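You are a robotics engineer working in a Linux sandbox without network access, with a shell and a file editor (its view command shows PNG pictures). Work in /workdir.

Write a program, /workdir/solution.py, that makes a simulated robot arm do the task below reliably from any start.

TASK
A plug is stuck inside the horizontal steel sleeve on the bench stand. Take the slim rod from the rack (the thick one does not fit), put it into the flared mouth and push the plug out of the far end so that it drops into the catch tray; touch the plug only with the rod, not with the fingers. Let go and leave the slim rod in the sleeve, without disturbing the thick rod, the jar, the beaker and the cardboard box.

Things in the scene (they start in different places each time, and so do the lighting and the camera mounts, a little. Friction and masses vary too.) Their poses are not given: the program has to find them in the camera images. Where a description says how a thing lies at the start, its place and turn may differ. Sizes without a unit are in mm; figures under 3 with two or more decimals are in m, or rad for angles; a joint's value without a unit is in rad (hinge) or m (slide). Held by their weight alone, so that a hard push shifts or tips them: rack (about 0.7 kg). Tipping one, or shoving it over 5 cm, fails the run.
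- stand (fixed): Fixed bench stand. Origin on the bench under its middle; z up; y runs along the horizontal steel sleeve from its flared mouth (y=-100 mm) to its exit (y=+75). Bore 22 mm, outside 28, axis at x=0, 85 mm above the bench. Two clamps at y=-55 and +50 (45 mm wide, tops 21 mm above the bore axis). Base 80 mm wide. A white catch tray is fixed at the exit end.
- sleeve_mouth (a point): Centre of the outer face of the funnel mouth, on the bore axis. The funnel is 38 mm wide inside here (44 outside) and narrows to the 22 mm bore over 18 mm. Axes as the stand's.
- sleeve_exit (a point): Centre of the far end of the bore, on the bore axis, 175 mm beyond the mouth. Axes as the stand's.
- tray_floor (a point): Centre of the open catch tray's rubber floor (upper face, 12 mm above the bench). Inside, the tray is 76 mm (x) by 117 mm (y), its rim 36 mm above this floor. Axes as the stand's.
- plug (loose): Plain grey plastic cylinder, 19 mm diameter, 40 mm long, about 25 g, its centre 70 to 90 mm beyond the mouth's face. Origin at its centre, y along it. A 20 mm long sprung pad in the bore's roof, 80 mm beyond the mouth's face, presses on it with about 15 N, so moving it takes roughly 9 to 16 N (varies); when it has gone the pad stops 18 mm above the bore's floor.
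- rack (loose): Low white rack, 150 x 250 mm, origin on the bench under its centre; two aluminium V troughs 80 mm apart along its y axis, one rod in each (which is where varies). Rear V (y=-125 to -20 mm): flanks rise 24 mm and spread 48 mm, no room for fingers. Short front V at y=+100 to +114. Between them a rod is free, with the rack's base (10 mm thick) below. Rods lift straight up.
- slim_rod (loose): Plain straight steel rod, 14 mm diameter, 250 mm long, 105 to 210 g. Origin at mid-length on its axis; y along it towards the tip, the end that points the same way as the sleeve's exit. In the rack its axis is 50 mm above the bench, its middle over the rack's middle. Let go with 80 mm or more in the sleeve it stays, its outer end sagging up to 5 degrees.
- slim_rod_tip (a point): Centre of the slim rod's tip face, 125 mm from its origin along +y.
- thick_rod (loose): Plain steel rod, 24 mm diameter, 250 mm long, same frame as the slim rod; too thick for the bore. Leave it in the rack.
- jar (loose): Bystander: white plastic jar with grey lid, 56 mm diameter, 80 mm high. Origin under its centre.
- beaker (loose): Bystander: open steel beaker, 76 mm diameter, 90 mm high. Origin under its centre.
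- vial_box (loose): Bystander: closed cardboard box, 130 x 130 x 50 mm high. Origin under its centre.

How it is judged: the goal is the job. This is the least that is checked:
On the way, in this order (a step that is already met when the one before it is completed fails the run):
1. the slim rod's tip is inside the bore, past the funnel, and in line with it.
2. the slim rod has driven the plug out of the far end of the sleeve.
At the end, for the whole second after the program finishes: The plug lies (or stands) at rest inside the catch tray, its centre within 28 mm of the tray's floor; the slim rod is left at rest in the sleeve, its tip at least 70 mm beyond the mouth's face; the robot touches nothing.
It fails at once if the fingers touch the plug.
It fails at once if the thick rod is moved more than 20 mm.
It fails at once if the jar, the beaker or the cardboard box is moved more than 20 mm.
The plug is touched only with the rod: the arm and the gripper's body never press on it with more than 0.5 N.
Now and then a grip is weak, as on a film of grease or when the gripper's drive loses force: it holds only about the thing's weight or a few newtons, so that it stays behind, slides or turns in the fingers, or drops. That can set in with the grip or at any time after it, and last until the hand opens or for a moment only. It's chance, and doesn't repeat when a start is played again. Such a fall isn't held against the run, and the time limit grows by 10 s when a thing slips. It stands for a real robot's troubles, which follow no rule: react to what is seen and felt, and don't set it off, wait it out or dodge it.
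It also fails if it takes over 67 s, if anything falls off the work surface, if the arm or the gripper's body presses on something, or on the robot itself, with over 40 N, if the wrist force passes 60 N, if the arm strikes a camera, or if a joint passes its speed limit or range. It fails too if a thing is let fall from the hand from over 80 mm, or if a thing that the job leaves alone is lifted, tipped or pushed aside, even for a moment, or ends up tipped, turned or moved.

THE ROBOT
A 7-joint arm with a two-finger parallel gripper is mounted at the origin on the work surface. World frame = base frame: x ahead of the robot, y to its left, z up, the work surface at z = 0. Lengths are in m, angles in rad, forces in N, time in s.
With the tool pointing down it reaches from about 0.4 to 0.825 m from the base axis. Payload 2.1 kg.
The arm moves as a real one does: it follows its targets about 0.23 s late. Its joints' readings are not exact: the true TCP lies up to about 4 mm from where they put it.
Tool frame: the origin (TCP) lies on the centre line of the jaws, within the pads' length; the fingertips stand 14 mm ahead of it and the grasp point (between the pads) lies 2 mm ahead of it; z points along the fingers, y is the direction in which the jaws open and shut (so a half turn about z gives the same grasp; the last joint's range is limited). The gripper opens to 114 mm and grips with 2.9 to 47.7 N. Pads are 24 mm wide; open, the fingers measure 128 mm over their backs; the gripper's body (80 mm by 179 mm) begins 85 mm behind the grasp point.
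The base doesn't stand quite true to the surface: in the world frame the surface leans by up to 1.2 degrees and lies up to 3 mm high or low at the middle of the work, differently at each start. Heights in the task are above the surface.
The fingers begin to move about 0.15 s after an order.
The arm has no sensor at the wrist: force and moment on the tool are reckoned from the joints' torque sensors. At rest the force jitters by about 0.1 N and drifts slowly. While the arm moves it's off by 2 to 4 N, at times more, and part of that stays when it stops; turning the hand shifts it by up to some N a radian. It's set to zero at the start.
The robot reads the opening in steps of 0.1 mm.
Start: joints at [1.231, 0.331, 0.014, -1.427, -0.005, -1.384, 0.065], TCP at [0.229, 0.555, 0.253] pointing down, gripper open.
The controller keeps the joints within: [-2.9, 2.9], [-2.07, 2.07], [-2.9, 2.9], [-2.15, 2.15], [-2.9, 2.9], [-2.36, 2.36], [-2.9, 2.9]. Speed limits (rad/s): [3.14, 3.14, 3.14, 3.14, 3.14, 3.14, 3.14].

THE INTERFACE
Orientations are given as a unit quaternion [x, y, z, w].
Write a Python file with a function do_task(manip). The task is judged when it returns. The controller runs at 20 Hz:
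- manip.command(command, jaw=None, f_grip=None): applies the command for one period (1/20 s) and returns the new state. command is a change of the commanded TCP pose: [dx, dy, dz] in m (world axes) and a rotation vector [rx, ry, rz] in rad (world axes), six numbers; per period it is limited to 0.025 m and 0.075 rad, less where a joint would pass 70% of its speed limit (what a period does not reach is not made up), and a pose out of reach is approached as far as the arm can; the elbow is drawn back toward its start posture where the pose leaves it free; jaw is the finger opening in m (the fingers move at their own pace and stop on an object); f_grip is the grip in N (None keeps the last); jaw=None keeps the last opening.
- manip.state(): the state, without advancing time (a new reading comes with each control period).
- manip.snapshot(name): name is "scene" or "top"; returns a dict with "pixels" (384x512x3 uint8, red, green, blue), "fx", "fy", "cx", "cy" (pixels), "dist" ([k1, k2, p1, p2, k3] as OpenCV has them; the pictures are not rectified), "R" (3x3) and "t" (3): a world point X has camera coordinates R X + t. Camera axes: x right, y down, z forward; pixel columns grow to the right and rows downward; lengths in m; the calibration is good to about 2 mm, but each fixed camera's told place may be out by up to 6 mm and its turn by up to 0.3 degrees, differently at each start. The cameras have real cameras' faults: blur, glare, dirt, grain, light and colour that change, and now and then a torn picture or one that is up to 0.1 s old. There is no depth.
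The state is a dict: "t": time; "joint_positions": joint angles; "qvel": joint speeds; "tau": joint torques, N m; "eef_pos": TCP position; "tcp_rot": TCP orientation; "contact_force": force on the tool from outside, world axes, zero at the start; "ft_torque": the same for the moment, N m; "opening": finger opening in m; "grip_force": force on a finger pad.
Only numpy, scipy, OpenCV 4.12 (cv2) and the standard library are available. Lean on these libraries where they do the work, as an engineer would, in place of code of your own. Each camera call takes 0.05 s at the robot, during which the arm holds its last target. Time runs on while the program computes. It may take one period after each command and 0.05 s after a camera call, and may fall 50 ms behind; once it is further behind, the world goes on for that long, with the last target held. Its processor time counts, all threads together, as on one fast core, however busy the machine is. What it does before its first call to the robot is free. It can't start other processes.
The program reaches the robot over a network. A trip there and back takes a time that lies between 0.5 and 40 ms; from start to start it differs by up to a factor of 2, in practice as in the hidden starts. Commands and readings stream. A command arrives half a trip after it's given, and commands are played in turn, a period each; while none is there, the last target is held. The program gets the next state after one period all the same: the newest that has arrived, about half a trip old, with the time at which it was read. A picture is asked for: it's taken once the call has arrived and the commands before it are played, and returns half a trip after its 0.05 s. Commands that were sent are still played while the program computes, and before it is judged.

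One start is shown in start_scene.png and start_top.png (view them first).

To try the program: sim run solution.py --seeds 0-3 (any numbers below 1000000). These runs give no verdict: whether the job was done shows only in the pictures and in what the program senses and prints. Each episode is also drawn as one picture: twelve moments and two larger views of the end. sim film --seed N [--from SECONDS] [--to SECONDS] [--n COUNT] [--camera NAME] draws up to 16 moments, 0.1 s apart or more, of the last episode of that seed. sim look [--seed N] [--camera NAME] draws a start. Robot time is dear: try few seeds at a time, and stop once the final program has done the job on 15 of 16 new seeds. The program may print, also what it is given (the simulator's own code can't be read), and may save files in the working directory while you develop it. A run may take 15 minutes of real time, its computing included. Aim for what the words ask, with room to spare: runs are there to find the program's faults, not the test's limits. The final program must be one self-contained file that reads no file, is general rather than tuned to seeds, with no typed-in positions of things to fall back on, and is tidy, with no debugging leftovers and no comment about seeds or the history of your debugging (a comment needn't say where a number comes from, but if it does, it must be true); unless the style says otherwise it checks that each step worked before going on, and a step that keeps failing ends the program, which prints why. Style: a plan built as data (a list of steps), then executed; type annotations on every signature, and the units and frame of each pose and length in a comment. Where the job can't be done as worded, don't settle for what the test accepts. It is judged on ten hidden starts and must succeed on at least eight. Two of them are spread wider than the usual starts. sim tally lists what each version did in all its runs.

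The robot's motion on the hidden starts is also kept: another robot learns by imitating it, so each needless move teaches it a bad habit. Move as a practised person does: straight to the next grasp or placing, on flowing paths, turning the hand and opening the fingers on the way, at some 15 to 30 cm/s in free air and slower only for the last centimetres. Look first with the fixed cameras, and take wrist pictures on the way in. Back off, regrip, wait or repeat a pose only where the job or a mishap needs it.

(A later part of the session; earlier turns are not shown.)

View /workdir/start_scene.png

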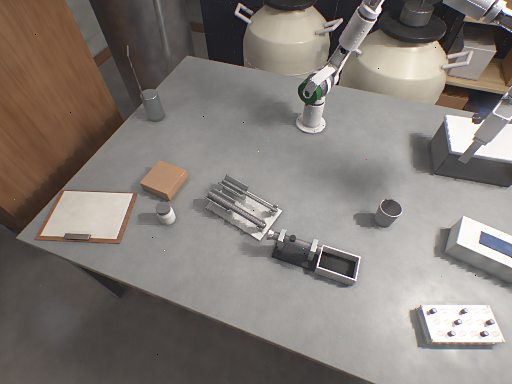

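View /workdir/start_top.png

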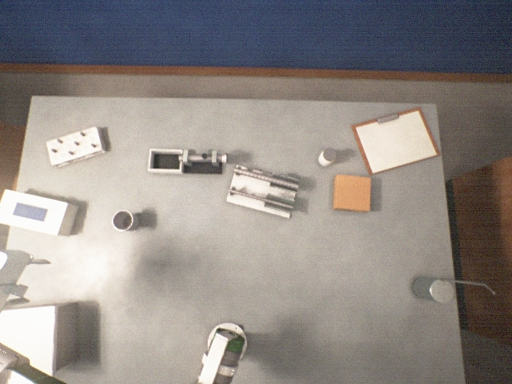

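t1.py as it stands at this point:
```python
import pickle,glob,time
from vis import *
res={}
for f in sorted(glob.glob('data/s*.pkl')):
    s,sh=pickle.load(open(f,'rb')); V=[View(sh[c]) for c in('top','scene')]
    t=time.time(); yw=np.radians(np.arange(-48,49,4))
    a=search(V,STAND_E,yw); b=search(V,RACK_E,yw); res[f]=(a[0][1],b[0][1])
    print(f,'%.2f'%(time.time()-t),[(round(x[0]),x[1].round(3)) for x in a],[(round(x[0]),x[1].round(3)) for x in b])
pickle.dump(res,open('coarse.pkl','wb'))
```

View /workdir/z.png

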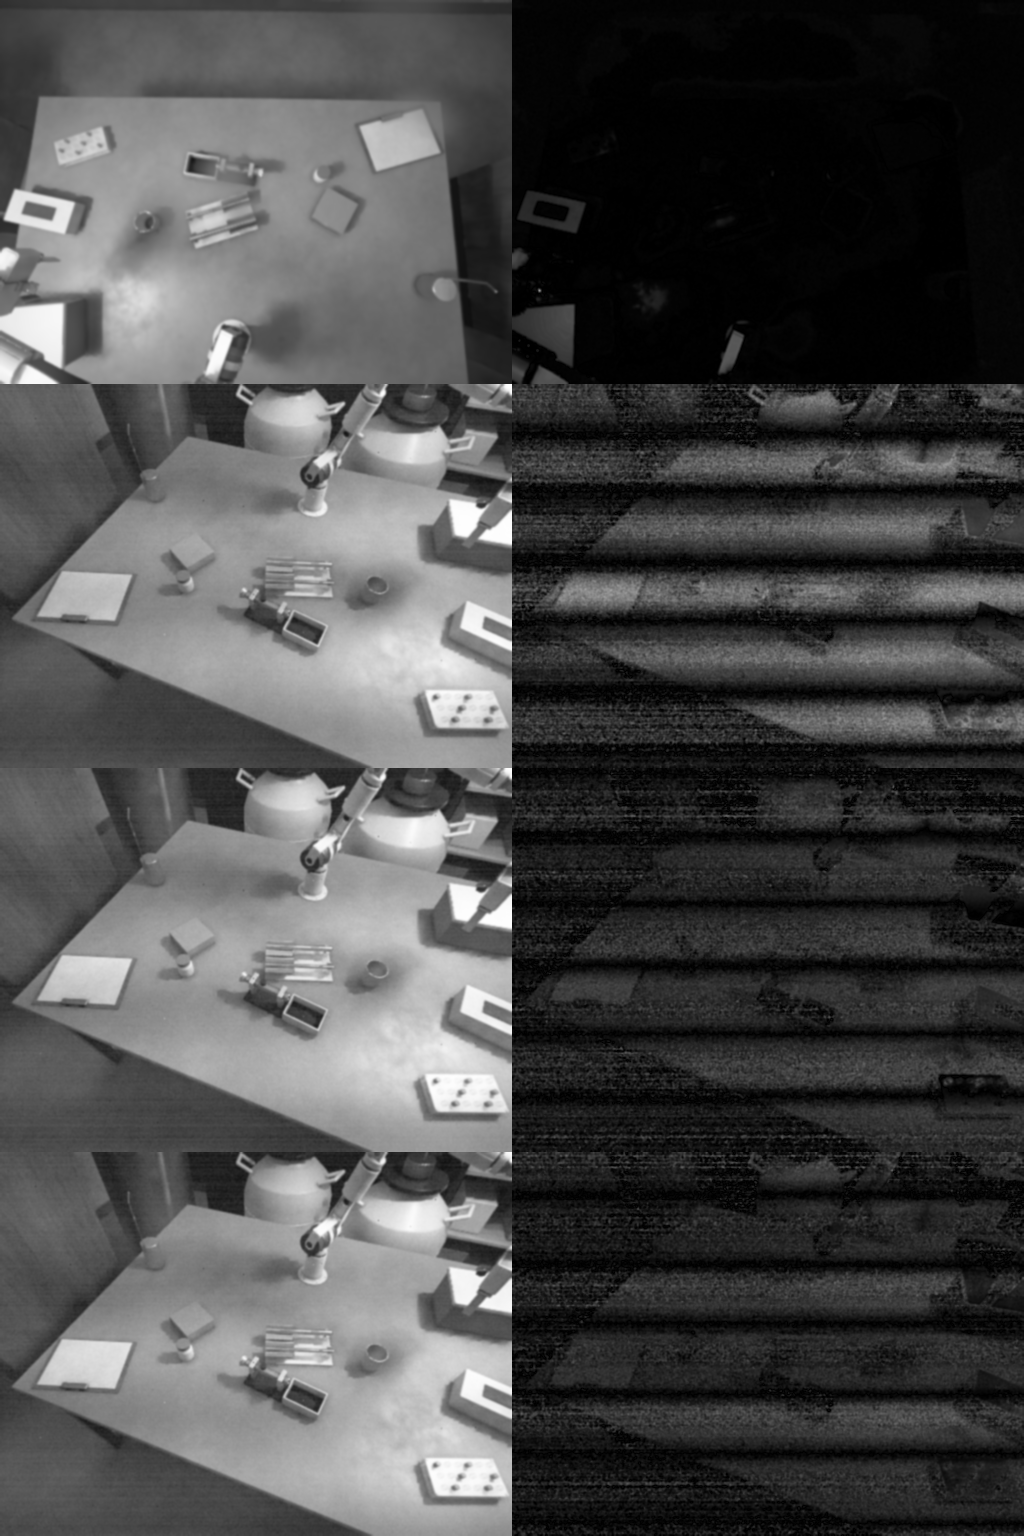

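```bash
cd /workdir; cat > solution.py <<'E'
"""Push the plug out of the sleeve with the slim rod, and leave the rod in the sleeve.

The rack lets the fingers take the rod only near its middle, which is too near the tip to
reach the far end of the sleeve. So the rod is pushed in until it can stay by itself, taken
again near its tail, and pushed through.

Units: m, rad, N and s; a length is in mm only where it says so or is multiplied by MM.
A pose is a 4x4 matrix, in the world frame unless another is named. The stand, rack and rod
frames are the task's. The hand frame has its origin at the TCP, x along the jaws' travel,
y along a held rod and z up the fingers, so that all four frames are alike when upright.
"""
from __future__ import annotations

from dataclasses import dataclass, field
from typing import Any, Callable, Sequence

import cv2
import numpy as np
from scipy import fft, linalg, optimize, sparse
from scipy.spatial.transform import Rotation, Slerp

Array = np.ndarray
cv2.setNumThreads(1)

MM = 1e-3
DEG = np.pi / 180
UP = np.array([0.0, 0.0, 1.0])

# Robot.
PERIOD = 0.05                                   # s
START_TCP = (0.229, 0.555, 0.253)               # m, world: the controller's first target
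TOOL_TO_HAND = Rotation.from_matrix([[0, 1, 0], [1, 0, 0], [0, 0, -1]])
FINGERTIP = 14 * MM                             # below the TCP
FINGER_HALF_WIDTH = 13 * MM                     # along hand y
FINGER_THICKNESS = 7 * MM                       # along hand x
WRIST_HEIGHT = 0.33                             # m above the TCP, roughly
NEAREST_WRIST = 0.42                            # m from the base axis, with elbow room to spare
GRIP_FORCE = 45.0                               # N

# Rod and rack.
ROD_LENGTH = 250 * MM
ROD_RADIUS = 7 * MM
TROUGH_X, TROUGH_Z = 40 * MM, 50 * MM           # the slim rod's axis, rack frame (x either sign)

# Sleeve. A depth is the distance of the rod's tip beyond the mouth's face.
MOUTH_Y, BORE_Z = -100 * MM, 85 * MM            # stand frame
THROAT = 18 * MM                                # depth at which the funnel meets the bore
PLAY = 4 * MM                                   # radial room of the rod in the bore
NEAREST_PLUG = 50 * MM                          # depth before which the bore is empty
PAD_START, PAD_END = 70 * MM, 90 * MM           # depths between which the pad lies

# How the job is done.
AIM_DEPTH = -20 * MM                            # where the rod is lined up
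SEAT_DEPTH = 85 * MM                            # the rod stays by itself, the plug is still held
FINAL_DEPTH = 176 * MM                          # just past the exit
ENTRY_PITCH = -3 * DEG                          # tip under the pad, tail over the jar
MIDDLE_GRIP, TAIL_GRIP = 3 * MM, -75 * MM       # the fingers' place along rod y
TCP_OVER_ROD = 5 * MM
FUNNEL_GAP = 8 * MM                             # least room between fingers and funnel
HOVER = 35 * MM                                 # above the grasp
WIDE_JAW, NARROW_JAW = 44 * MM, 28 * MM
FREE_SPEED, CARRY_SPEED, NEAR_SPEED = 0.28, 0.22, 0.10      # m/s
MAX_MISHAPS = 3                                 # of any one step


class Mishap(Exception):
    """A step did not work."""


class RodLost(Mishap):
    """The rod is neither in the hand nor where it was thought to lie."""


class RodShort(Mishap):
    """The rod is in the sleeve, but not as deep as it should be."""


class Blocked(Mishap):
    """The rod ran into something other than the plug."""


class WrongRod(Mishap):
    """The fingers closed on the thick rod."""


# ---------------------------------------------------------------------------------------------
# Poses


def pose(x: float = 0.0, y: float = 0.0, z: float = 0.0,
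         yaw: float = 0.0, pitch: float = 0.0, roll: float = 0.0) -> Array:
    """Pose at (x, y, z) m, turned by yaw about z, pitch about x (+y rises), roll about y."""
    return rigid(Rotation.from_euler("ZXY", [yaw, pitch, roll]), (x, y, z))


def rigid(turn: Rotation, origin: Sequence[float] | Array) -> Array:
    """Pose from a rotation and an origin (m)."""
    frame = np.eye(4)
    frame[:3, :3], frame[:3, 3] = turn.as_matrix(), origin
    return frame


def turn_of(frame: Array) -> Rotation:
    return Rotation.from_matrix(frame[:3, :3])


def yaw_of(frame: Array) -> float:
    """Heading (rad) of the frame's y axis, from world +y."""
    return float(np.arctan2(-frame[0, 1], frame[1, 1]))


def place(frame: Array, points: Array | Sequence[Any]) -> Array:
    """Points (..., 3; m) given in `frame`, expressed in its parent frame."""
    return np.asarray(points) @ frame[:3, :3].T + frame[:3, 3]


def raised(frame: Array, height: float) -> Array:
    """The pose moved up by `height` (m) along world z."""
    return pose(z=height) @ frame


def in_sleeve(depth: float, pitch: float, rise: float) -> Array:
    """Rod pose, stand frame: tip `depth` m in, passing the throat `rise` m above its centre."""
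    throat = pose(0, MOUTH_Y + THROAT, BORE_Z + rise, pitch=pitch)
    return throat @ pose(y=depth - THROAT - ROD_LENGTH / 2)


def sag_at(depth: float) -> float:
    """Pitch (rad) of a rod let go at `depth` (m): its tip rises to the pad or the bore's roof."""
    if depth < PAD_START:
        return float(np.arctan2(2 * PLAY, max(depth, 40 * MM) - THROAT))
    if depth < THROAT + ROD_LENGTH / 2:
        return float(np.arctan2(5 * MM if depth < PAD_END else 4 * MM, min(depth, PAD_END) - THROAT))
    return 0.0


# ---------------------------------------------------------------------------------------------
# Shapes of things. All dimensions in this section are in mm, in the thing's own frame; those
# that the task doesn't give were measured in pictures.


class Shape:
    """Flat faces (m), in groups of one material each, ordered from low to high for painting."""

    def __init__(self, *materials: list[Array]) -> None:
        items = sorted(((face * MM, m) for m, faces in enumerate(materials) for face in faces),
                       key=lambda item: item[0][:, 2].mean())
        self.faces = [face for face, _ in items]
        self.points = np.concatenate(self.faces)
        self.ends = np.cumsum([0] + [len(face) for face in self.faces])
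        self.centres = np.array([face.mean(0) for face in self.faces])
        normals = np.array([face_normal(face) for face in self.faces])
        self.normals = normals / np.linalg.norm(normals, axis=1, keepdims=True)
        lit_alike = np.c_[[m for _, m in items], np.round(self.normals * 8).astype(int)]
        self.groups = np.unique(lit_alike, axis=0, return_inverse=True)[1].ravel()


def face_normal(face: Array) -> Array:
    return np.cross(face[2] - face[0], face[-1] - face[1])


def loft(rings: Sequence[Any] | Array) -> list[Array]:
    """Outward faces of the convex solid through the outlines `rings` (each n x 3)."""
    rings = np.asarray(rings, float)
    faces = [np.array([a[i - 1], a[i], b[i], b[i - 1]])
             for a, b in zip(rings, rings[1:]) for i in range(len(a))] + [rings[0], rings[-1]]
    inside = rings.mean((0, 1))
    return [f if face_normal(f) @ (f.mean(0) - inside) > 0 else f[::-1] for f in faces]


def prism(profile: Sequence[Any] | Array, y0: float, y1: float) -> list[Array]:
    """An (x, z) outline drawn out along y, in pieces short enough to be evenly lit."""
    cuts = np.linspace(y0, y1, max(1, round((y1 - y0) / 45)) + 1)
    return loft([[(x, y, z) for x, z in profile] for y in cuts])


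def box(x0: float, x1: float, y0: float, y1: float, z0: float, z1: float) -> list[Array]:
    return prism([(x0, z0), (x1, z0), (x1, z1), (x0, z1)], y0, y1)


def circle(a: float, b: float, radius: float) -> Array:
    angles = (np.arange(10) + 0.5) * np.pi / 5
    return np.c_[a + radius * np.cos(angles), b + radius * np.sin(angles)]


def post(y: float, radius: float, z0: float, z1: float) -> list[Array]:
    return loft([[(*xy, z) for xy in circle(0, y, radius)] for z in (z0, z1)])


def rounded_bar(length: float, width: float, radius: float, z0: float, z1: float) -> list[Array]:
    """A bar along x with rounded upright edges; `length` and `width` are half sizes."""
    half = [(25, width), (55, width), (length - radius, width),
            (length - 0.3 * radius, width - 0.3 * radius), (length, width - radius)]
    cuts = [(-x, w) for x, w in half[::-1]] + half
    return loft([[(x, -w, z0), (x, w, z0), (x, w, z1), (x, -w, z1)] for x, w in cuts])


def stand_shape() -> Shape:
    tray = (box(-41.4, -38.2, 76.3, 200.4, 0, 48) + box(38.2, 41.4, 76.3, 200.4, 0, 48)
            + box(-41.4, 41.4, 76.3, 79.5, 0, 48) + box(-41.4, 41.4, 197.2, 200.4, 0, 48))
    clamps = [f for y in (-55, 50) for z0, z1 in ((13, 62), (62, 106))
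              for f in box(-22, 22, y - 7.3, y + 7.3, z0, z1)]
    sleeve = [f for y0, y1 in ((-82, -62), (-48, 43), (57, 75))
              for f in prism(circle(0, 85, 14), y0, y1)]
    funnel = loft([[(x, y, z) for x, z in circle(0, 85, r)] for y, r in ((-100, 22), (-82, 14))])
    return Shape(box(-39.4, 39.4, -75.5, 76.3, 0, 13), box(-38.2, 38.2, 79.5, 197.2, 11, 12),
                 tray, clamps, sleeve + funnel, post(-20.5, 9.3, 97, 112))


def rack_shape(side: int, with_slim_rod: bool = True) -> Shape:
    """The rack with its rods; `side` is the sign of the slim rod's x."""
    base = [f for x0, x1 in ((-74, -25), (-25, 25), (25, 74))
            for f in box(x0, x1, -124.3, 124.3, 0, 10.5)]
    flanks, feet = [], []
    for x in (-40, 40):
        for y0, y1, w, foot in ((-125, -20, 22, 11), (100, 114, 14, 8)):
            feet += box(x - foot, x + foot, y0, y1, 10, 37.5)
            for s in (-1, 1):
                flanks += prism([(x, 40.5), (x + s * w, 40.5 + w),
                                 (x + s * (w + 6), 34.5 + w), (x + s * 6, 34.5)], y0, y1)
    slim = prism(circle(40 * side, 50, 7), -125, 125) if with_slim_rod else []
    return Shape(base, flanks, feet, slim, prism(circle(-40 * side, 57.5, 12), -125, 125))


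def hand_shape(opening: float) -> Shape:
    """The gripper with its jaws `opening` mm apart: a white box, and a grey lid inside its rim."""
    lid = [f for f in rounded_bar(85.2, 19.5, 4.2, 181.3, 181.4) if f[:, 2].min() > 181.35]
    fingers = [f for x in (opening / 2, -opening / 2 - 6) for f in box(x, x + 6, -12.4, 12.4, -14, 100)]
    return Shape(rounded_bar(89, 23.3, 8, 100.3, 181.3), lid, post(0, 19.2, 181.5, 203),
                 post(0, 23.2, 203, 290), box(-14, 14, -56, -23.3, 92, 105), fingers)


def rectangle(x0: float, x1: float, y0: float, y1: float) -> list[tuple[float, ...]]:
    return [(x0, y0, x1, y0), (x1, y0, x1, y1), (x1, y1, x0, y1), (x0, y1, x0, y0)]


# Level lines (x0, y0, x1, y1) by which a thing is first found, keyed by kind and height.
Sketch = dict[tuple[str, float], list[tuple[float, ...]]]
STAND_SKETCH: Sketch = {
    ("edge", 12): rectangle(-40, 40, -76, 76),
    ("edge", 48): rectangle(-40, 40, 78, 199),
    ("bright", 48): rectangle(-40, 40, 78, 199),
    ("edge", 100): (rectangle(-22, 22, -63, -47) + rectangle(-22, 22, 42, 58)
                    + [(x, -100, x, 75) for x in (-14, 14)]),
}
RACK_SKETCH: Sketch = {
    ("edge", 10): rectangle(-75, 75, -125, 125),
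    ("edge", 54): ([(x, -125, x, 125) for x in (-48, -32, 32, 48)]
                   + [(x - 24, y, x + 24, y) for x in (-40, 40) for y in (-125, -20)]),
}


# ---------------------------------------------------------------------------------------------
# Pictures


@dataclass
class View:
    """An undistorted grey picture and the camera that took it."""

    grey: Array
    lens: Array                     # 3x3 camera matrix, pixels
    extrinsic: Array                # pose of the world in the camera frame
    backdrop: Array | None = None   # the start picture, at this picture's brightness

    @property
    def eye(self) -> Array:
        """The camera's place (m, world)."""
        return linalg.inv(self.extrinsic)[:3, 3]

    def project(self, points: Array) -> Array:
        """Pixels of world points (..., 3; m)."""
        rays = place(self.extrinsic, points) @ self.lens.T
        return rays[..., :2] / rays[..., 2:]

    def level(self, z: float) -> Array:
        """Homography from world (x, y) m on the level plane at height `z` m to pixels."""
        return self.lens @ (self.extrinsic @ pose(z=z))[:3, [0, 1, 3]]


def exposed_like(picture: Array, model: Array) -> Array:
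    """`picture` at the brightness of `model`, row by row since flicker comes in bands."""
    gains = np.median((model[:, ::4] + 1) / (picture[:, ::4] + 1), axis=1, keepdims=True)
    return picture * cv2.blur(gains, (1, 5))


class Cameras:
    """The two fixed cameras, with the corrections found for their told poses."""

    NAMES = ("top", "scene")

    def __init__(self, manip: Any) -> None:
        self.manip = manip
        self.corrections = [np.eye(4) for _ in self.NAMES]      # poses, camera frame
        self.backdrops: list[Array] = []

    def look(self, count: int = 1) -> list[View]:
        """One view per camera, each the median of `count` pictures."""
        rounds = [[self.manip.snapshot(name) for name in self.NAMES] for _ in range(count)]
        views = []
        for i, shots in enumerate(zip(*rounds)):
            told = shots[0]
            greys = [cv2.cvtColor(s["pixels"], cv2.COLOR_RGB2GRAY).astype(np.float32) for s in shots]
            grey = np.median([exposed_like(g, np.mean(greys, 0)) for g in greys], 0)
            lens = np.array([[told["fx"], 0, told["cx"]], [0, told["fy"], told["cy"]], [0, 0, 1]])
            maps = cv2.initUndistortRectifyMap(lens, np.asarray(told["dist"], float), None, lens,
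                                               grey.shape[::-1], cv2.CV_32FC1)
            grey = cv2.remap(grey, *maps, cv2.INTER_CUBIC, borderMode=cv2.BORDER_REPLICATE)
            extrinsic = self.corrections[i] @ rigid(Rotation.from_matrix(told["R"]), told["t"])
            backdrop = exposed_like(self.backdrops[i], grey) if self.backdrops else None
            views.append(View(grey, lens, extrinsic, backdrop))
        return views


# ---------------------------------------------------------------------------------------------
# Finding the stand, the rack and the hand


def search_bench(views: list[View], sketch: Sketch, avoid: Array | None = None) -> Array:
    """Rough (x m, y m, yaw rad; world) of a sketch, away from the world point `avoid` (x, y)."""
    cell, corner, size = 4 * MM, np.array([0.2, -0.64]), (200, 320)     # all the arm can reach
    to_world = np.array([[cell, 0, corner[0]], [0, cell, corner[1]], [0, 0, 1]])

    def features(view: View, kind: str, height: float) -> Array:
        flat = cv2.warpPerspective(view.grey, view.level(height * MM) @ to_world, size,
                                   flags=cv2.INTER_LINEAR | cv2.WARP_INVERSE_MAP,
                                   borderMode=cv2.BORDER_REPLICATE)
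        flat = cv2.GaussianBlur(flat, (0, 0), 0.8)
        if kind == "bright":
            return np.tanh((flat - cv2.GaussianBlur(flat, (0, 0), 3)) / 15)
        direction = (cv2.Sobel(flat, -1, 1, 0) + 1j * cv2.Sobel(flat, -1, 0, 1)) ** 2
        power = np.abs(direction)
        return direction / (power + 0.5 * cv2.GaussianBlur(power, (0, 0), 4) + 6 * np.median(power) + 1)

    spectra = {key: fft.fft2(sum(features(view, *key) for view in views)) for key in sketch}
    middle = np.array(size) // 2
    yaws = np.arange(-60, 61, 4) * DEG
    scores = []
    for yaw in yaws:
        spin, total = pose(yaw=yaw)[:2, :2] * MM / cell, 0
        for key, lines in sketch.items():
            canvas = np.zeros((*size[::-1], 2), np.float32)
            for a, b in np.reshape(lines, (-1, 2, 2)) @ spin.T + middle:
                ink = 1 + 0j if key[0] == "bright" else -np.exp(2j * np.arctan2(*(b - a)[::-1]))
                cv2.line(canvas, np.round(a).astype(int), np.round(b).astype(int), (ink.real, ink.imag))
            total = total + spectra[key] * fft.fft2(canvas.view(np.complex64)[..., 0]).conj()
        scores.append(cv2.GaussianBlur(fft.fftshift(fft.ifft2(total).real), (0, 0), 0.7))
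    spots = np.dstack(np.meshgrid(np.arange(size[0]), np.arange(size[1]))) * cell + corner
    allowed = np.linalg.norm(spots, axis=2) < 0.9
    if avoid is not None:
        allowed &= np.linalg.norm(spots - avoid, axis=2) > 0.11
    turn, row, column = np.unravel_index(np.argmax(np.array(scores) * allowed), np.shape(scores))
    return np.r_[spots[row, column], yaws[turn]]


class Overlay:
    """A shape painted over part of a picture, each face as bright as fits the picture best."""

    FINE = 4            # samples per pixel, each way
    MARGIN = 4          # pixels of background taken in
    TILE = 8            # pixels over which the background is taken as even
    LENS_BLUR = 0.6     # pixels

    def __init__(self, view: View, shape: Shape, frame: Array, blur: float) -> None:
        self.view, self.shape, self.count = view, shape, len(shape.faces)
        pixels = view.project(place(frame, shape.points))
        self.corner = np.maximum(pixels.min(0).astype(int) - self.MARGIN - 2, 0)
        far = np.minimum(pixels.max(0).astype(int) + self.MARGIN + 4, view.grey.shape[::-1])
        self.size = width, height = tuple(int(n) for n in far - self.corner)
        rows, columns = np.mgrid[:height * self.FINE, :width * self.FINE] // (self.TILE * self.FINE)
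        self.tiles = (self.count + rows * (columns.max() + 1) + columns).astype(np.int32)
        eye = place(linalg.inv(frame), view.eye)
        self.facing = np.flatnonzero(((eye - shape.centres) * shape.normals).sum(1) > 0).tolist()

        covered = (self.paint(frame)[::self.FINE, ::self.FINE] < self.count).astype(np.uint8)
        disc = cv2.getStructuringElement(cv2.MORPH_ELLIPSE, (2 * self.MARGIN + 1,) * 2)
        kept = np.flatnonzero(cv2.dilate(covered, disc))
        kernel = cv2.getGaussianKernel(2 * int(2.5 * np.hypot(blur, self.LENS_BLUR)) + 1,
                                       np.hypot(blur, self.LENS_BLUR))
        smears = [sparse.csr_matrix(cv2.filter2D(np.eye(n), -1, kernel)) for n in (height, width)]
        self.smear = sparse.kron(*smears, "csr")[kept]

        def cut(picture: Array) -> Array:
            window = picture[self.corner[1]:far[1], self.corner[0]:far[0]]
            return cv2.GaussianBlur(window, (0, 0), blur).ravel()[kept]

        mean = cut(view.grey).mean()
        self.seen = cut(view.grey) - mean
        self.backdrop = np.zeros(len(kept)) if view.backdrop is None else cut(view.backdrop) - mean
        self.weights = np.ones(len(kept))
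        self.labels = np.r_[self.facing, self.count:self.tiles.max() + 1]
        groups = np.r_[shape.groups[self.facing], np.full(len(self.labels) - len(self.facing), -1)]
        alike = groups[:, None] == groups
        self.prior = 1.02 * np.eye(len(groups)) - alike / alike.sum(1)  # like faces look alike
        self.misfit = np.inf

    def paint(self, frame: Array) -> Array:
        """The number of the face or background tile that each sample sees."""
        pixels = self.view.project(place(frame, self.shape.points))
        corners = np.round(((pixels - self.corner + 0.5) * self.FINE - 0.5) * 16).astype(np.int32)
        canvas, ends = self.tiles.copy(), self.shape.ends
        for i in self.facing:
            cv2.fillConvexPoly(canvas, corners[ends[i]:ends[i + 1]], i, cv2.LINE_8, 4)
        return canvas

    def render(self, frame: Array, shades: Array) -> Array:
        """The kept pixels as they would look with the shape at `frame`."""
        labels = self.paint(frame)
        own, bare = (self.smear @ cv2.resize(layer, self.size, interpolation=cv2.INTER_AREA).ravel()
                     for layer in (shades[labels], (labels >= self.count).astype(np.float32)))
        return own + bare * self.backdrop

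    def improve(self, frame_of: Callable[[Array], Array], guess: Array, nudges: Array) -> Array:
        """One robust Gauss-Newton step on the pose's parameters, with the shades solved out."""
        width, height = self.size
        labels = self.paint(frame_of(guess)).reshape(height, self.FINE, width, self.FINE)
        labels, area = labels.transpose(0, 2, 1, 3).ravel(), self.FINE ** 2
        cover = sparse.csr_matrix((np.full(len(labels), 1 / area), labels,
                                   np.arange(0, len(labels) + 1, area)),
                                  shape=(width * height, self.labels[-1] + 1))
        cover.sum_duplicates()
        design = (self.smear @ cover)[:, self.labels]
        weighted = sparse.diags(self.weights) @ design
        factor = linalg.cho_factor((weighted.T @ design).toarray() + self.prior)
        wanted = self.seen - self.backdrop * (design @ (self.labels >= self.count))
        solved = linalg.cho_solve(factor, weighted.T @ wanted)
        residual = wanted - design @ solved
        self.misfit = (self.weights @ residual ** 2 + solved @ self.prior @ solved) / len(residual)

        shades = np.zeros(cover.shape[1], np.float32)
        shades[self.labels] = solved
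        slopes = np.array([self.render(frame_of(guess + d), shades) - self.render(frame_of(guess - d), shades)
                           for d in np.diag(nudges)]) / 2
        shared = weighted.T @ slopes.T
        curvature = (slopes * self.weights) @ slopes.T - shared.T @ linalg.cho_solve(factor, shared)
        step = np.linalg.lstsq(curvature, (slopes * self.weights) @ residual, rcond=None)[0]
        self.weights = 1 / (1 + (residual / (3.7 * np.median(np.abs(residual)) + 0.75)) ** 2)
        return guess + nudges * np.clip(step, -3, 3)


def fit_shape(view: View, shape: Shape, frame_of: Callable[[Array], Array], guess: Array,
              nudges: Array, blurs: Sequence[float]) -> tuple[Array, float]:
    """The pose at which the shape explains the picture best, and the misfit that is left."""
    for blur in blurs:
        overlay = Overlay(view, shape, frame_of(guess), blur)
        for _ in range(4):
            guess = overlay.improve(frame_of, guess, nudges)
    return frame_of(guess), overlay.misfit


def fit_on_bench(view: View, shape: Shape, guess: Array) -> tuple[Array, float]:
    """Refine (x m, y m, yaw rad; world) of a thing that stands at z = 0."""
    return fit_shape(view, shape, lambda p: pose(p[0], p[1], yaw=p[2]), guess,
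                     np.array([1.5 * MM, 1.5 * MM, 0.015]), (1.5, 0.6))


def fit_hand(view: View, hand: Array, opening: float) -> Array | None:
    """The pose at which this camera sees the hand that is read at `hand`, if it sees it well."""
    def shifted(shift: Array) -> Array:
        return pose(*(shift @ view.extrinsic[:2, :3])) @ hand

    # Search across the line of sight for the body's bright rim and its outline.
    rim = np.array([(x, s * 21.4, 181.3, 0, s, 0) for x in np.r_[-80:-29:3, 32:81:3] for s in (-1, 1)]
                   + [(s * 87.1, y, 181.3, s, 0, 0) for y in np.arange(-17, 18, 1.5) for s in (-1, 1)]) * MM
    foot = np.array([(s * 89.4, y, 100.3) for y in np.arange(-17, 18, 1.0) for s in (-1, 1)]) * MM
    foot = foot[foot[:, 0] * place(linalg.inv(hand), view.eye)[0] > 0]
    outward = np.sign(foot) * (4 * MM, 0, 0)
    steps = np.arange(-14, 14.1, 0.7) * MM
    shifts = np.dstack(np.meshgrid(steps, steps)).reshape(-1, 2)
    top = place(hand, rim[:, :3].mean(0))
    offsets = view.project(top + shifts @ view.extrinsic[:2, :3]) - view.project(top)
    grey = cv2.GaussianBlur(view.grey, (0, 0), 0.5)

    def brighter(these: Array, those: Array) -> Array:
        a, b = (cv2.remap(grey, (view.project(place(hand, points)) + offsets[:, None]).astype(np.float32),
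                          None, cv2.INTER_LINEAR) for points in (these, those))
        return np.tanh((a - b) / 25).mean(1)

    scores = (sum(brighter(rim[:, :3], rim[:, :3] + s * rim[:, 3:]) for s in (-5, 5))
              + 0.3 * np.abs(brighter(foot - outward, foot + outward)))
    rough = shifts[scores.argmax()]
    fitted, _ = fit_shape(view, hand_shape(opening / MM), shifted, rough, np.full(2, 1.2 * MM), (0.6,))
    agree = np.linalg.norm(fitted[:3, 3] - shifted(rough)[:3, 3]) < 3.5 * MM
    return fitted if agree and scores.max() > 0.4 else None


@dataclass
class Sighting:
    """Where one camera, by its told pose, shows a thing."""

    camera: int
    view: View
    thing: str      # "stand", "rack" or "hand"
    frame: Array    # the thing's pose


def reconcile(sightings: list[Sighting], hand: Array | None = None) -> tuple[Array, Array, list[Array]]:
    """The likeliest poses of stand and rack, and the cameras' corrections (camera frame).

    The cameras' errors and the bench's height and lean are solved for too. Sightings of the
    hand, whose pose by the joints is `hand`, tie all of it to the frame the arm moves in.
    """
    marks = {"stand": ([(0, -0.08, 0.06), (0, 0.17, 0.04)], 0.35),   # m, own frame; pixels' error
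             "rack": ([(0, -0.11, 0.04), (0, 0.11, 0.04)], 0.5),
             "hand": ([(0, 0, 0.16)], 0.3)}
    spreads = np.r_[np.tile([3 * MM] * 3 + [0.15 * DEG] * 3, 2), 2.3 * MM, 0.5 * DEG, 0.5 * DEG]
    rough = np.array([np.mean([(*s.frame[:2, 3], yaw_of(s.frame)) for s in sightings if s.thing == thing], 0)
                      for thing in ("stand", "rack")])
    middle = rough[:, :2].mean(0)

    def unpack(unknowns: Array) -> tuple[Array, Array, list[Array]]:
        *twists, (height, pitch, roll) = np.split(unknowns[:15] * spreads, [6, 12])
        bench = pose(*middle, height, pitch=pitch, roll=roll) @ pose(*-middle)
        stand, rack = (bench @ pose(x, y, yaw=yaw) for x, y, yaw in rough + unknowns[15:].reshape(2, 3) * MM)
        return stand, rack, [rigid(Rotation.from_rotvec(t[3:]), t[:3]) for t in twists]

    def errors(unknowns: Array) -> Array:
        stand, rack, corrections = unpack(unknowns)
        frames, parts = {"stand": stand, "rack": rack, "hand": hand}, [unknowns[:15]]
        for s in sightings:
            points, error = marks[s.thing]
            true_view = View(s.view.grey, s.view.lens, corrections[s.camera] @ s.view.extrinsic)
            miss = true_view.project(place(frames[s.thing], points)) - s.view.project(place(s.frame, points))
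            parts.append(miss.ravel() / error)
        return np.concatenate(parts)

    return unpack(optimize.least_squares(errors, np.zeros(21), loss="huber", f_scale=2, ftol=1e-3).x)


class Relief:
    """Heights of the bench, the stand and the rack (less the slim rod), on a world grid."""

    CELL = 2 * MM
    CORNER = np.array([0.0, -0.8])  # m, world

    def __init__(self, stand: Array, rack: Array, side: int) -> None:
        self.bench = stand
        self.heights = np.full((800, 550), -1.0, np.float32)
        faces = [place(frame, face) for frame, shape in ((stand, stand_shape()), (rack, rack_shape(side, False)))
                 for face in shape.faces]
        for face in sorted(faces, key=lambda f: f[:, 2].max()):
            cells = np.round((face[:, :2] - self.CORNER) / self.CELL).astype(np.int32)
            cv2.fillConvexPoly(self.heights, cells, float(face[:, 2].max()))

    def over_bench(self, points: Array) -> Array:
        """Heights (m) of world points above the bench."""
        return place(linalg.inv(self.bench), points)[..., 2]

    def room_under(self, hand: Array, opening: float) -> float:
        """Least height (m) of the fingertips above what is below them as they shut from `opening`."""
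        across = np.linspace(ROD_RADIUS, opening / 2 + FINGER_THICKNESS + 2 * MM, 12)
        along = np.linspace(-1, 1, 12) * (FINGER_HALF_WIDTH + 2 * MM)
        tips = place(hand, [(x, y, -FINGERTIP) for x in np.r_[-across, across] for y in along])
        cells = np.round((tips[:, :2] - self.CORNER) / self.CELL).astype(int)
        columns, rows = np.clip(cells, 0, np.array(self.heights.shape[::-1]) - 1).T
        return float(min((tips[:, 2] - self.heights[rows, columns]).min(), self.over_bench(tips).min()))

    def cleared(self, hand: Array, opening: float) -> Array:
        """The hand pose, raised if need be until the fingertips are clear."""
        return raised(hand, max(0.0, 2 * MM - self.room_under(hand, opening)))


# ---------------------------------------------------------------------------------------------
# Finding the slim rod and the plug, by what has changed since the start


def silhouette(view: View, points: Array, margin: int) -> Array:
    """Mask of the convex hull of world points (m), grown by `margin` pixels."""
    mask = np.zeros(view.grey.shape, np.uint8)
    cv2.fillConvexPoly(mask, cv2.convexHull(np.round(view.project(points)).astype(np.int32)), 1)
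    return cv2.dilate(mask, np.ones((2 * margin + 1,) * 2, np.uint8))


def corners(x: float, y0: float, y1: float, z0: float, z1: float) -> Array:
    """Corners (m) of a box that spans -x to x; the arguments are in mm."""
    return np.array([(a, b, c) for a in (-x, x) for b in (y0, y1) for c in (z0, z1)]) * MM


def without_rod(view: View, rod: Array) -> Array:
    """The picture with the rod at pose `rod` painted out."""
    outline = [(x * MM, y, z * MM) for x, z in circle(0, 0, 7) for y in (-ROD_LENGTH / 2, ROD_LENGTH / 2)]
    mask = silhouette(view, place(rod, outline), 1)
    filled = cv2.inpaint(np.clip(view.grey, 0, 255).astype(np.uint8), mask, 2, cv2.INPAINT_TELEA)
    return np.where(mask, filled, view.grey)


class RodEvidence:
    """Thin things that have appeared in the pictures, where hand and sleeve don't hide them."""

    PIECES = 25     # in which a rod is judged

    def __init__(self, views: list[View], hand: Array, opening: float, stand: Array) -> None:
        self.views, self.changes, self.visible = views, [], []
        hiding = [place(hand, corners(90, -24, 24, 100, 182)), place(hand, corners(15, -57, 0, 90, 106)),
                  place(hand, corners(opening / MM / 2 + 7, -13, 13, -14, 100)),
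                  place(hand, corners(24, -24, 24, 182, 330)), place(stand, corners(16, -100, 75, 69, 101))]
        for view in views:
            change = cv2.GaussianBlur(view.grey - view.backdrop, (0, 0), 0.6)
            broad = cv2.medianBlur(np.clip(change / 2 + 128, 0, 255).astype(np.uint8), 13) * 2.0 - 255
            thin = (change - broad).astype(np.float32)
            hidden = cv2.dilate((broad > 30).astype(np.uint8), np.ones((5, 5), np.uint8))
            for points in hiding:
                hidden |= silhouette(view, points, 1)
            self.changes.append(thin / (4 + 2 * np.median(np.abs(thin))))
            self.visible.append(1 - hidden.astype(np.float32))

    def support(self, tails: Array, tips: Array) -> Array:
        """For rods (n x 3 ends; m, world): pieces seen less pieces missed, per camera (2 x n)."""
        along = (np.arange(2 * self.PIECES, dtype=np.float32)[:, None] + 0.5) / (2 * self.PIECES)
        totals = []
        for view, change, visible in zip(self.views, self.changes, self.visible):
            a, b = (view.project(ends).astype(np.float32)[:, None] for ends in (tails, tips))
            axis = a + (b - a) * along
            across = (b - a)[..., ::-1] * np.float32((1, -1)) / np.linalg.norm(b - a, axis=2, keepdims=True)

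            def sample(picture: Array, offset: float) -> Array:
                values = cv2.remap(picture, axis + offset * across, None, cv2.INTER_LINEAR)
                return (values[:, ::2] + values[:, 1::2]) / 2

            on = np.sqrt(np.mean([sample(change, d) ** 2 for d in (-1.3, 0, 1.3)], 0))
            beside = np.mean([np.abs(sample(change, d)) for d in (-3.6, 3.6)], 0)
            totals.append((sample(visible, 0) * (2 * np.tanh(on) - 0.5 * np.tanh(beside) - 1)).sum(1))
        return np.array(totals)

    def rate(self, frame: Array, centres: Array, yaws: Array | float, pitches: Array) -> Array:
        """Support for rods given by centre (n x 3; m), yaw and pitch (rad) in `frame`."""
        halves = ROD_LENGTH / 2 * np.c_[-np.sin(yaws) * np.cos(pitches), np.cos(yaws) * np.cos(pitches),
                                        np.sin(pitches)]
        return self.support(place(frame, centres - halves), place(frame, centres + halves)).sum(0)


def plug_in_tray(views: list[View], stand: Array) -> float:
    """Contrast (grey levels) of the most plug-like spot that has appeared on the tray's floor."""
    contrasts = []
    for view in views:
        change = view.grey - view.backdrop
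        spots = cv2.GaussianBlur(change, (0, 0), 1.8) - cv2.GaussianBlur(change, (0, 0), 6)
        inside = silhouette(view, place(stand, corners(30, 88, 189, 21, 21)), 0)
        contrasts.append(np.abs(spots[inside > 0]).max())
    return contrasts


# ---------------------------------------------------------------------------------------------
# Moving


def rounded(points: Array, radius: float) -> Array:
    """The polyline through `points` (m), each corner cut by a parabola from `radius` m before it."""
    curve, u = [points[:1]], np.linspace(0, 1, 20)[:, None]
    legs = np.linalg.norm(np.diff(points, axis=0), axis=1) + 1e-9
    shares = np.r_[1, np.full(max(len(legs) - 2, 0), 0.5), 1]
    for i in range(1, len(points) - 1):
        a, b = (points[i] + (points[j] - points[i]) * min(radius / legs[k], shares[k])
                for j, k in ((i - 1, i - 1), (i + 1, i)))
        curve.append((1 - u) ** 2 * a + 2 * u * (1 - u) * points[i] + u ** 2 * b)
    return np.vstack(curve + [points[-1:]])


class Arm:
    """Commands hand poses (world) and keeps the latest readings."""

    ACCELERATION, BRAKING = 0.6, 0.35   # m/s^2
    TURN_RATE = 0.6                     # rad/s, on average over a move

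    def __init__(self, manip: Any) -> None:
        self.manip = manip
        self.state = manip.state()
        self.target = pose(*START_TCP, yaw=yaw_of(self.hand))
        self.holding = False

    @property
    def hand(self) -> Array:
        return rigid(Rotation.from_quat(self.state["tcp_rot"]) * TOOL_TO_HAND, self.state["eef_pos"])

    @property
    def force(self) -> Array:
        """Force on the hand (N, world)."""
        return np.asarray(self.state["contact_force"])

    @property
    def opening(self) -> float:
        return float(self.state["opening"])

    def command(self, target: Array, jaw: float | None = None) -> None:
        """Go toward `target` for one period, and notice if a held rod is gone."""
        shift = target[:3, 3] - self.target[:3, 3]
        turn = (turn_of(target) * turn_of(self.target).inv()).as_rotvec()
        shift = shift / max(1.0, np.linalg.norm(shift) / 0.02)
        turn = turn / max(1.0, np.linalg.norm(turn) / 0.06)
        self.state = self.manip.command(np.r_[shift, turn], jaw, GRIP_FORCE)
        self.target = rigid(Rotation.from_rotvec(turn) * turn_of(self.target), self.target[:3, 3] + shift)
        if self.holding and self.opening < 0.7 * ROD_RADIUS:
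            self.holding = False
            raise RodLost("the rod has left the fingers")

    def move(self, goal: Array, speed: float, via: Sequence[Array] = (), radius: float = 0.05,
             jaw: float | None = None) -> None:
        """Flow to `goal` past the world points `via` (m), turning on the way."""
        curve = rounded(np.array([self.target[:3, 3], *via, goal[:3, 3]]), radius)
        arc = np.r_[0, np.cumsum(np.linalg.norm(np.diff(curve, axis=0), axis=1) + 1e-9)]
        run = np.linspace(0, arc[-1], 400)
        speeds = np.minimum(speed, np.sqrt(2 * np.minimum(self.ACCELERATION * run, self.BRAKING * run[::-1])))
        times = np.r_[0, np.cumsum(2 * np.diff(run) / (speeds[1:] + speeds[:-1]))]
        turns = Slerp([0, 1], Rotation.concatenate([turn_of(self.target), turn_of(goal)]))
        angle = (turns(1) * turns(0).inv()).magnitude()
        count = int(np.ceil(max(times[-1], angle / self.TURN_RATE) / PERIOD))
        for share in np.arange(1, count + 1) / count:
            done = np.interp(share * times[-1], times, run)
            point = [np.interp(done, arc, coordinate) for coordinate in curve.T]
            self.command(rigid(turns(np.clip(done / arc[-1], 0, 1)), point), jaw)

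    def settle(self, tolerance: float) -> None:
        """Let the lagging arm come within `tolerance` (m) of its target, or as near as it gets."""
        for _ in range(12):
            if np.linalg.norm(self.hand[:3, 3] - self.target[:3, 3]) < tolerance:
                return
            self.command(self.target)

    def shut(self) -> float:
        """Close the fingers; returns the opening (m) at which they stop."""
        for period in range(30):
            before = self.opening
            self.command(self.target, 0.0)
            if period > 3 and abs(self.opening - before) < 0.3 * MM:
                break
        return self.opening

    def let_go(self, jaw: float) -> None:
        """Start opening to `jaw` (m), and return once the fingers are off the rod."""
        self.holding = False
        for _ in range(20):
            self.command(self.target, jaw)
            if self.opening > min(2 * ROD_RADIUS + 2 * MM, jaw):
                return
        raise Mishap("the fingers don't open")


# ---------------------------------------------------------------------------------------------
# The steps


@dataclass
class Job:
    """What is known of the scene."""

    arm: Arm
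    cameras: Cameras
    sightings: list[Sighting] = field(default_factory=list)
    stand: Array = field(init=False)    # pose
    rack: Array = field(init=False)     # pose
    side: int = field(init=False)       # sign of the slim rod's x in the rack frame
    relief: Relief = field(init=False)
    rod: Array = field(init=False)      # pose where it lies to be picked up
    hold: Array = field(init=False)     # pose of the hand in the rod frame

    def set_scene(self, stand: Array, rack: Array) -> None:
        """Take up new poses of stand and rack, with the slim rod in its trough."""
        self.stand, self.rack = stand, rack
        self.relief = Relief(stand, rack, self.side)
        self.rod = rack @ pose(self.side * TROUGH_X, 0, TROUGH_Z)

    def hand_for(self, depth: float, pitch: float, rise: float) -> Array:
        """Hand pose that puts the held rod in the sleeve as `in_sleeve` describes."""
        return self.stand @ in_sleeve(depth, pitch, rise) @ self.hold

    def depth_by_hand(self, hand: Array) -> float:
        """Depth (m) of the rod's tip with the hand at `hand`, unless the rod has slipped."""
        rod = linalg.inv(self.stand) @ hand @ linalg.inv(self.hold)
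        return float(place(rod, (0, ROD_LENGTH / 2, 0))[1] - MOUTH_Y)

    def evidence(self, views: list[View]) -> RodEvidence:
        return RodEvidence(views, self.arm.hand, self.arm.opening, self.stand)


def survey(job: Job) -> None:
    """Find rack and stand, and which trough the slim rod is in."""
    views = job.cameras.look(3)
    rough_rack = search_bench(views, RACK_SKETCH)
    rough_stand = search_bench(views, STAND_SKETCH, avoid=rough_rack[:2])
    shapes = {side: rack_shape(side) for side in (-1, 1)}
    racks = {side: [fit_on_bench(view, shape, rough_rack) for view in views] for side, shape in shapes.items()}
    job.side = min(racks, key=lambda side: np.prod([misfit for _, misfit in racks[side]]))
    shape = stand_shape()
    found = {"stand": [fit_on_bench(view, shape, rough_stand) for view in views], "rack": racks[job.side]}
    for thing, ((a, _), (b, _)) in found.items():
        if np.linalg.norm(a[:3, 3] - b[:3, 3]) > 30 * MM or abs(yaw_of(a) - yaw_of(b)) > 6 * DEG:
            raise Mishap(f"the cameras disagree about the {thing}")
    job.sightings = [Sighting(i, views[i], thing, frame)
                     for thing, fits in found.items() for i, (frame, _) in enumerate(fits)]
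    job.set_scene(*reconcile(job.sightings)[:2])
    job.cameras.backdrops = [view.grey for view in views]


def grasp_pose(job: Job) -> Array:
    return job.rod @ pose(0, MIDDLE_GRIP, TCP_OVER_ROD)


def reach(job: Job) -> None:
    """Sweep over the bench to just above the rod, opening the fingers on the way."""
    goal = raised(grasp_pose(job), HOVER)
    job.arm.move(goal, FREE_SPEED, [goal[:3, 3] + 0.10 * UP], radius=0.14, jaw=WIDE_JAW)
    job.arm.settle(3 * MM)


def calibrate(job: Job) -> None:
    """See the hand in both cameras, and so learn where things are in the arm's own terms."""
    views = job.cameras.look()
    job.arm.command(job.arm.target)
    hand = job.arm.hand
    fits = [fit_hand(view, hand, job.arm.opening) for view in views]
    seen = [Sighting(i, views[i], "hand", frame) for i, frame in enumerate(fits) if frame is not None]
    stand, rack, job.cameras.corrections = reconcile(job.sightings + seen, hand)
    job.set_scene(stand, rack)


def grasp(job: Job) -> None:
    arm = job.arm
    goal = grasp_pose(job)
    arm.move(goal, NEAR_SPEED, [goal[:3, 3] + 0.5 * HOVER * UP], jaw=WIDE_JAW)
    arm.settle(6 * MM)
    width = arm.shut()
    if width > 3 * ROD_RADIUS:
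        raise WrongRod(f"what is between the fingers is {width / MM:.0f} mm thick")
    if width < ROD_RADIUS:
        raise RodLost("the fingers closed on nothing")
    arm.holding = True
    job.hold = linalg.inv(job.rod) @ goal


def carry(job: Job) -> None:
    """Lift the rod and bring its tip before the mouth, over the stand if that is in the way."""
    arm = job.arm
    goal = job.hand_for(AIM_DEPTH, ENTRY_PITCH, -0.5 * MM)
    beside_stand = job.depth_by_hand(arm.target) > AIM_DEPTH + 10 * MM
    height = job.stand[2, 3] + (0.14 if beside_stand else 0.105)
    via = [np.r_[frame[:2, 3], height] for frame in ((arm.target, goal) if beside_stand else (arm.target,))]
    arm.move(goal, CARRY_SPEED, via, radius=0.05 if beside_stand else 0.03)
    arm.settle(5 * MM)


def aim(job: Job) -> None:
    job.cameras.look()


def push(job: Job, goal: float, start: tuple[float, float], end: tuple[float, float]) -> float:
    """Push the held rod until its tip is `goal` m deep; returns the last resistance felt (N)."""
    arm = job.arm
    first = ordered = job.depth_by_hand(arm.target)
    idle, speed, give = arm.force, 0.0, np.zeros(3)
    while (depth := job.depth_by_hand(arm.hand)) < goal - 3 * MM:
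        force = (arm.force - idle) @ job.stand[:3, :3]
        if -force[1] > (7.0 if depth < NEAREST_PLUG - 12 * MM else 26.0) or ordered > goal + 0.08:
            raise Blocked(f"{-force[1]:.0f} N against the rod, {depth / MM:.0f} mm into the sleeve")
        speed = min(speed + arm.ACCELERATION * PERIOD, float(np.clip(1.5 * (goal - depth), 0.025, 0.07)))
        ordered += speed * PERIOD
        give += np.array([1, 0, 1]) * (force - np.clip(force, -4, 4)) * 0.8 * MM * PERIOD
        share = min((ordered - first) / (25 * MM), 1.0)
        pitch, rise = np.add(start, np.subtract(end, start) * share)
        arm.command(pose(*(job.stand[:3, :3] @ give)) @ job.hand_for(ordered, pitch, rise))
    return float(-(arm.force - idle) @ job.stand[:3, 1])


def seat(job: Job) -> None:
    attitude = (ENTRY_PITCH, -0.5 * MM)
    print("resist", push(job, SEAT_DEPTH, attitude, attitude))
    job.arm.move(job.relief.cleared(job.hand_for(SEAT_DEPTH - 3 * MM, 1 * DEG, -3 * MM), NARROW_JAW), NEAR_SPEED)
    job.depth = job.depth_by_hand(job.arm.hand)
    job.cameras.look()


def regrip(job: Job) -> None:
    arm = job.arm
    arm.let_go(NARROW_JAW)
    rod = job.stand @ in_sleeve(job.depth, sag_at(job.depth), -PLAY)
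    goal = job.relief.cleared(rod @ pose(0, TAIL_GRIP, TCP_OVER_ROD), NARROW_JAW)
    arm.move(goal, 0.15)
    arm.settle(8 * MM)
    if arm.shut() < ROD_RADIUS:
        raise RodLost("the fingers closed on nothing")
    arm.holding = True
    job.hold = linalg.inv(rod) @ goal


def eject(job: Job) -> None:
    push(job, FINAL_DEPTH, (sag_at(job.depth), -PLAY), (0.0, -2.5 * MM))
    job.arm.move(job.hand_for(FINAL_DEPTH, 0.0, -3.5 * MM), NEAR_SPEED)
    print("plug", plug_in_tray(job.cameras.look(), job.stand))


def leave(job: Job) -> None:
    job.arm.let_go(WIDE_JAW)
    job.arm.move(raised(job.arm.target, 0.07), 0.2)
    job.arm.settle(10 * MM)
    print("plug", plug_in_tray(job.cameras.look(), job.stand))


def do_task(manip: Any) -> None:
    job = Job(Arm(manip), Cameras(manip))
    for step in (survey, reach, calibrate, grasp, carry, aim, seat, regrip, eject, leave):
        step(job)
E
cat > off.py <<'E'
import pickle,glob,time,sys
from solution import *
import solution
np.set_printoptions(linewidth=200,suppress=True,precision=1)
class Fake:
    def __init__(s,st,sh): s.st=st; s.sh={k:list(v) for k,v in sh.items()}
    def state(s): return s.st
    def snapshot(s,n): return s.sh[n].pop(0)
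D=[]
for f in sorted(glob.glob('data/s*.pkl')):
    m=Fake(*pickle.load(open(f,'rb'))); job=Job(Arm(m),Cameras(m)); t=time.time()
    survey(job); t=time.time()-t
    P=np.array([[*s.frame[:2,3]*1e3,yaw_of(s.frame)/DEG] for s in job.sightings]); d=np.r_[P[0]-P[1],P[2]-P[3]]; D.append(d)
    print(f[-7:-4],'%.2f'%t,P[0],P[2],job.side,d[:3],d[3:],job.stand[2,3].round(4))
D=np.array(D); print(D.mean(0),D.std(0),(D[:,:2]-D[:,3:5]).mean(0),(D[:,:2]-D[:,3:5]).std(0))
E
export OMP_NUM_THREADS=1 OPENBLAS_NUM_THREADS=1; python3 off.py
```

```text
000 2.29 [622.9  -6.3  -8.8] [435.9  52.6  18. ] 1 [ 5.4  0.5 -1. ] [ 2.2  0.2 -1.4] 0.0005
001 2.48 [594.  211.4   7.3] [ 484.4 -139.1  -19.9] -1 [-11.1   5.1  -0.4] [-12.5   3.5   0.2] -0.0003
002 1.94 [669.1  89.2  -7.6] [497.2  47.1   1.9] 1 [ 8.7 -1.7 -0.8] [ 3.3 -1.1 -1.6] 0.0008
003 1.94 [680.1   8.4   0.9] [ 527.  -115.9    5. ] -1 [-2.  -2.8 -0.6] [-3.2 -2.5 -0. ] 0.0001
004 1.54 [631.9   3.3  -7.6] [ 477.8 -125.1    0.7] -1 [ 3.6  0.5 -0.3] [4.4 1.3 0.1] 0.0002
005 1.94 [622.1 180.8  -4.2] [426.2 -74.8  -6. ] 1 [ 2.9  1.3 -1.1] [-3.1  8.2 -1.7] 0.0009
006 2.33 [592.6 130.3  -2.2] [ 578.4 -155.5   -4.1] 1 [-0.3  1.7 -0.2] [-3.2  1.   0.1] 0.0003
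007 1.79 [560.3 231.1  -5. ] [567.5 -38.7  11.9] -1 [ 5.  -3.8 -0.7] [ 7.3 -3.  -1. ] 0.0002
008 1.67 [533.2 206.8   4.7] [519.9 -84.  -19.5] -1 [-9.9  0.3 -0.2] [-10.9  -3.1   0.3] -0.0003
009 2.04 [698.3  85.    4.1] [504.6  -3.2 -17.1] 1 [ 3.6  0.7 -1. ] [ 7.9  5.2 -0.5] -0.0004
010 1.66 [653.3  91.6  -6.1] [491.6  88.5  -6. ] -1 [-4.1 -2.4 -0.2] [-4.4 -1.3 -1.1] -0.0003
011 1.83 [679.4  -3.8  -8.7] [474.6  47.3  21.5] -1 [-6.7  5.  -0.7] [-8.4  0.4  1.1] 0.0001
012 2.32 [545.3 226.1  -5.9] [441.1 -85.8   3.2] 1 [-6.9  6.7  0.1] [-10.2   3.3   0.6] 0.0
013 2.18 [666.1  30.8  -4.6] [448.4 -89.7  11.6] 1 [ 7.3  5.7 -0.4] [ 4.8  5.7 -1.2] 0.0009
014 2.08 [679.2  58.4   6.1] [ 547.4 -110.1    4.1] -1 [-0.8  1.1 -0.1] [ 3.4 -1.  -1.3] -0.0002
015 1.84 [542.5 219.4  -7.8] [570.5 -77.3   1.5] -1 [ 1.4 -0.6 -0.1] [-7.  -5.   0.4] 0.0008
016 2.23 [679.5   4.5  -3. ] [ 475.1 -109.4  -11.7] 1 [-10.3  -8.7  -0.2] [-11.4  -5.7   0.4] -0.0007
017 2.00 [647.6 120.3  -2.6] [ 517.1 -125.   -14.6] 1 [-7.2  3.6 -0.9] [0.6 6.9 0.8] -0.001
018 1.80 [581.7 184.   -7.3] [527.3 -71.3  -3.6] -1 [-1.7 -1.5 -0.2] [-5.3 -3.2 -0.4] 0.0003
019 1.79 [586.8 236.1  -7.7] [558.5 -12.1 -19.5] -1 [ 9.   3.  -0.6] [3.2 3.5 0.1] 0.0008
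020 2.00 [696.5 -21.8   0.4] [ 492.6 -143.5    4. ] 1 [ 2.  -0.5  0.6] [-0.3 -5.6  0.7] 0.0004
021 2.03 [615.5 195.7  -6.8] [564.2 -86.  -14.9] 1 [ 4.2  6.8 -0. ] [4.1 4.4 0.3] 0.0003
022 2.04 [672.1  70.6   2.3] [475.8 -18.1 -24. ] -1 [-1.4 -5.6 -0.9] [-1.4 -2.3 -0.2] -0.0002
023 1.51 [650.8  51.3  -7.4] [484.5 -15.3   1.7] 1 [ 1.9 -3.8 -0.8] [ 2.9 -5.9  0.3] 0.0001
[-0.3  0.4 -0.5 -1.5  0.2 -0.2] [5.9 3.8 0.4 6.  4.1 0.8] [1.2 0.3] [3.5 3. ]
```

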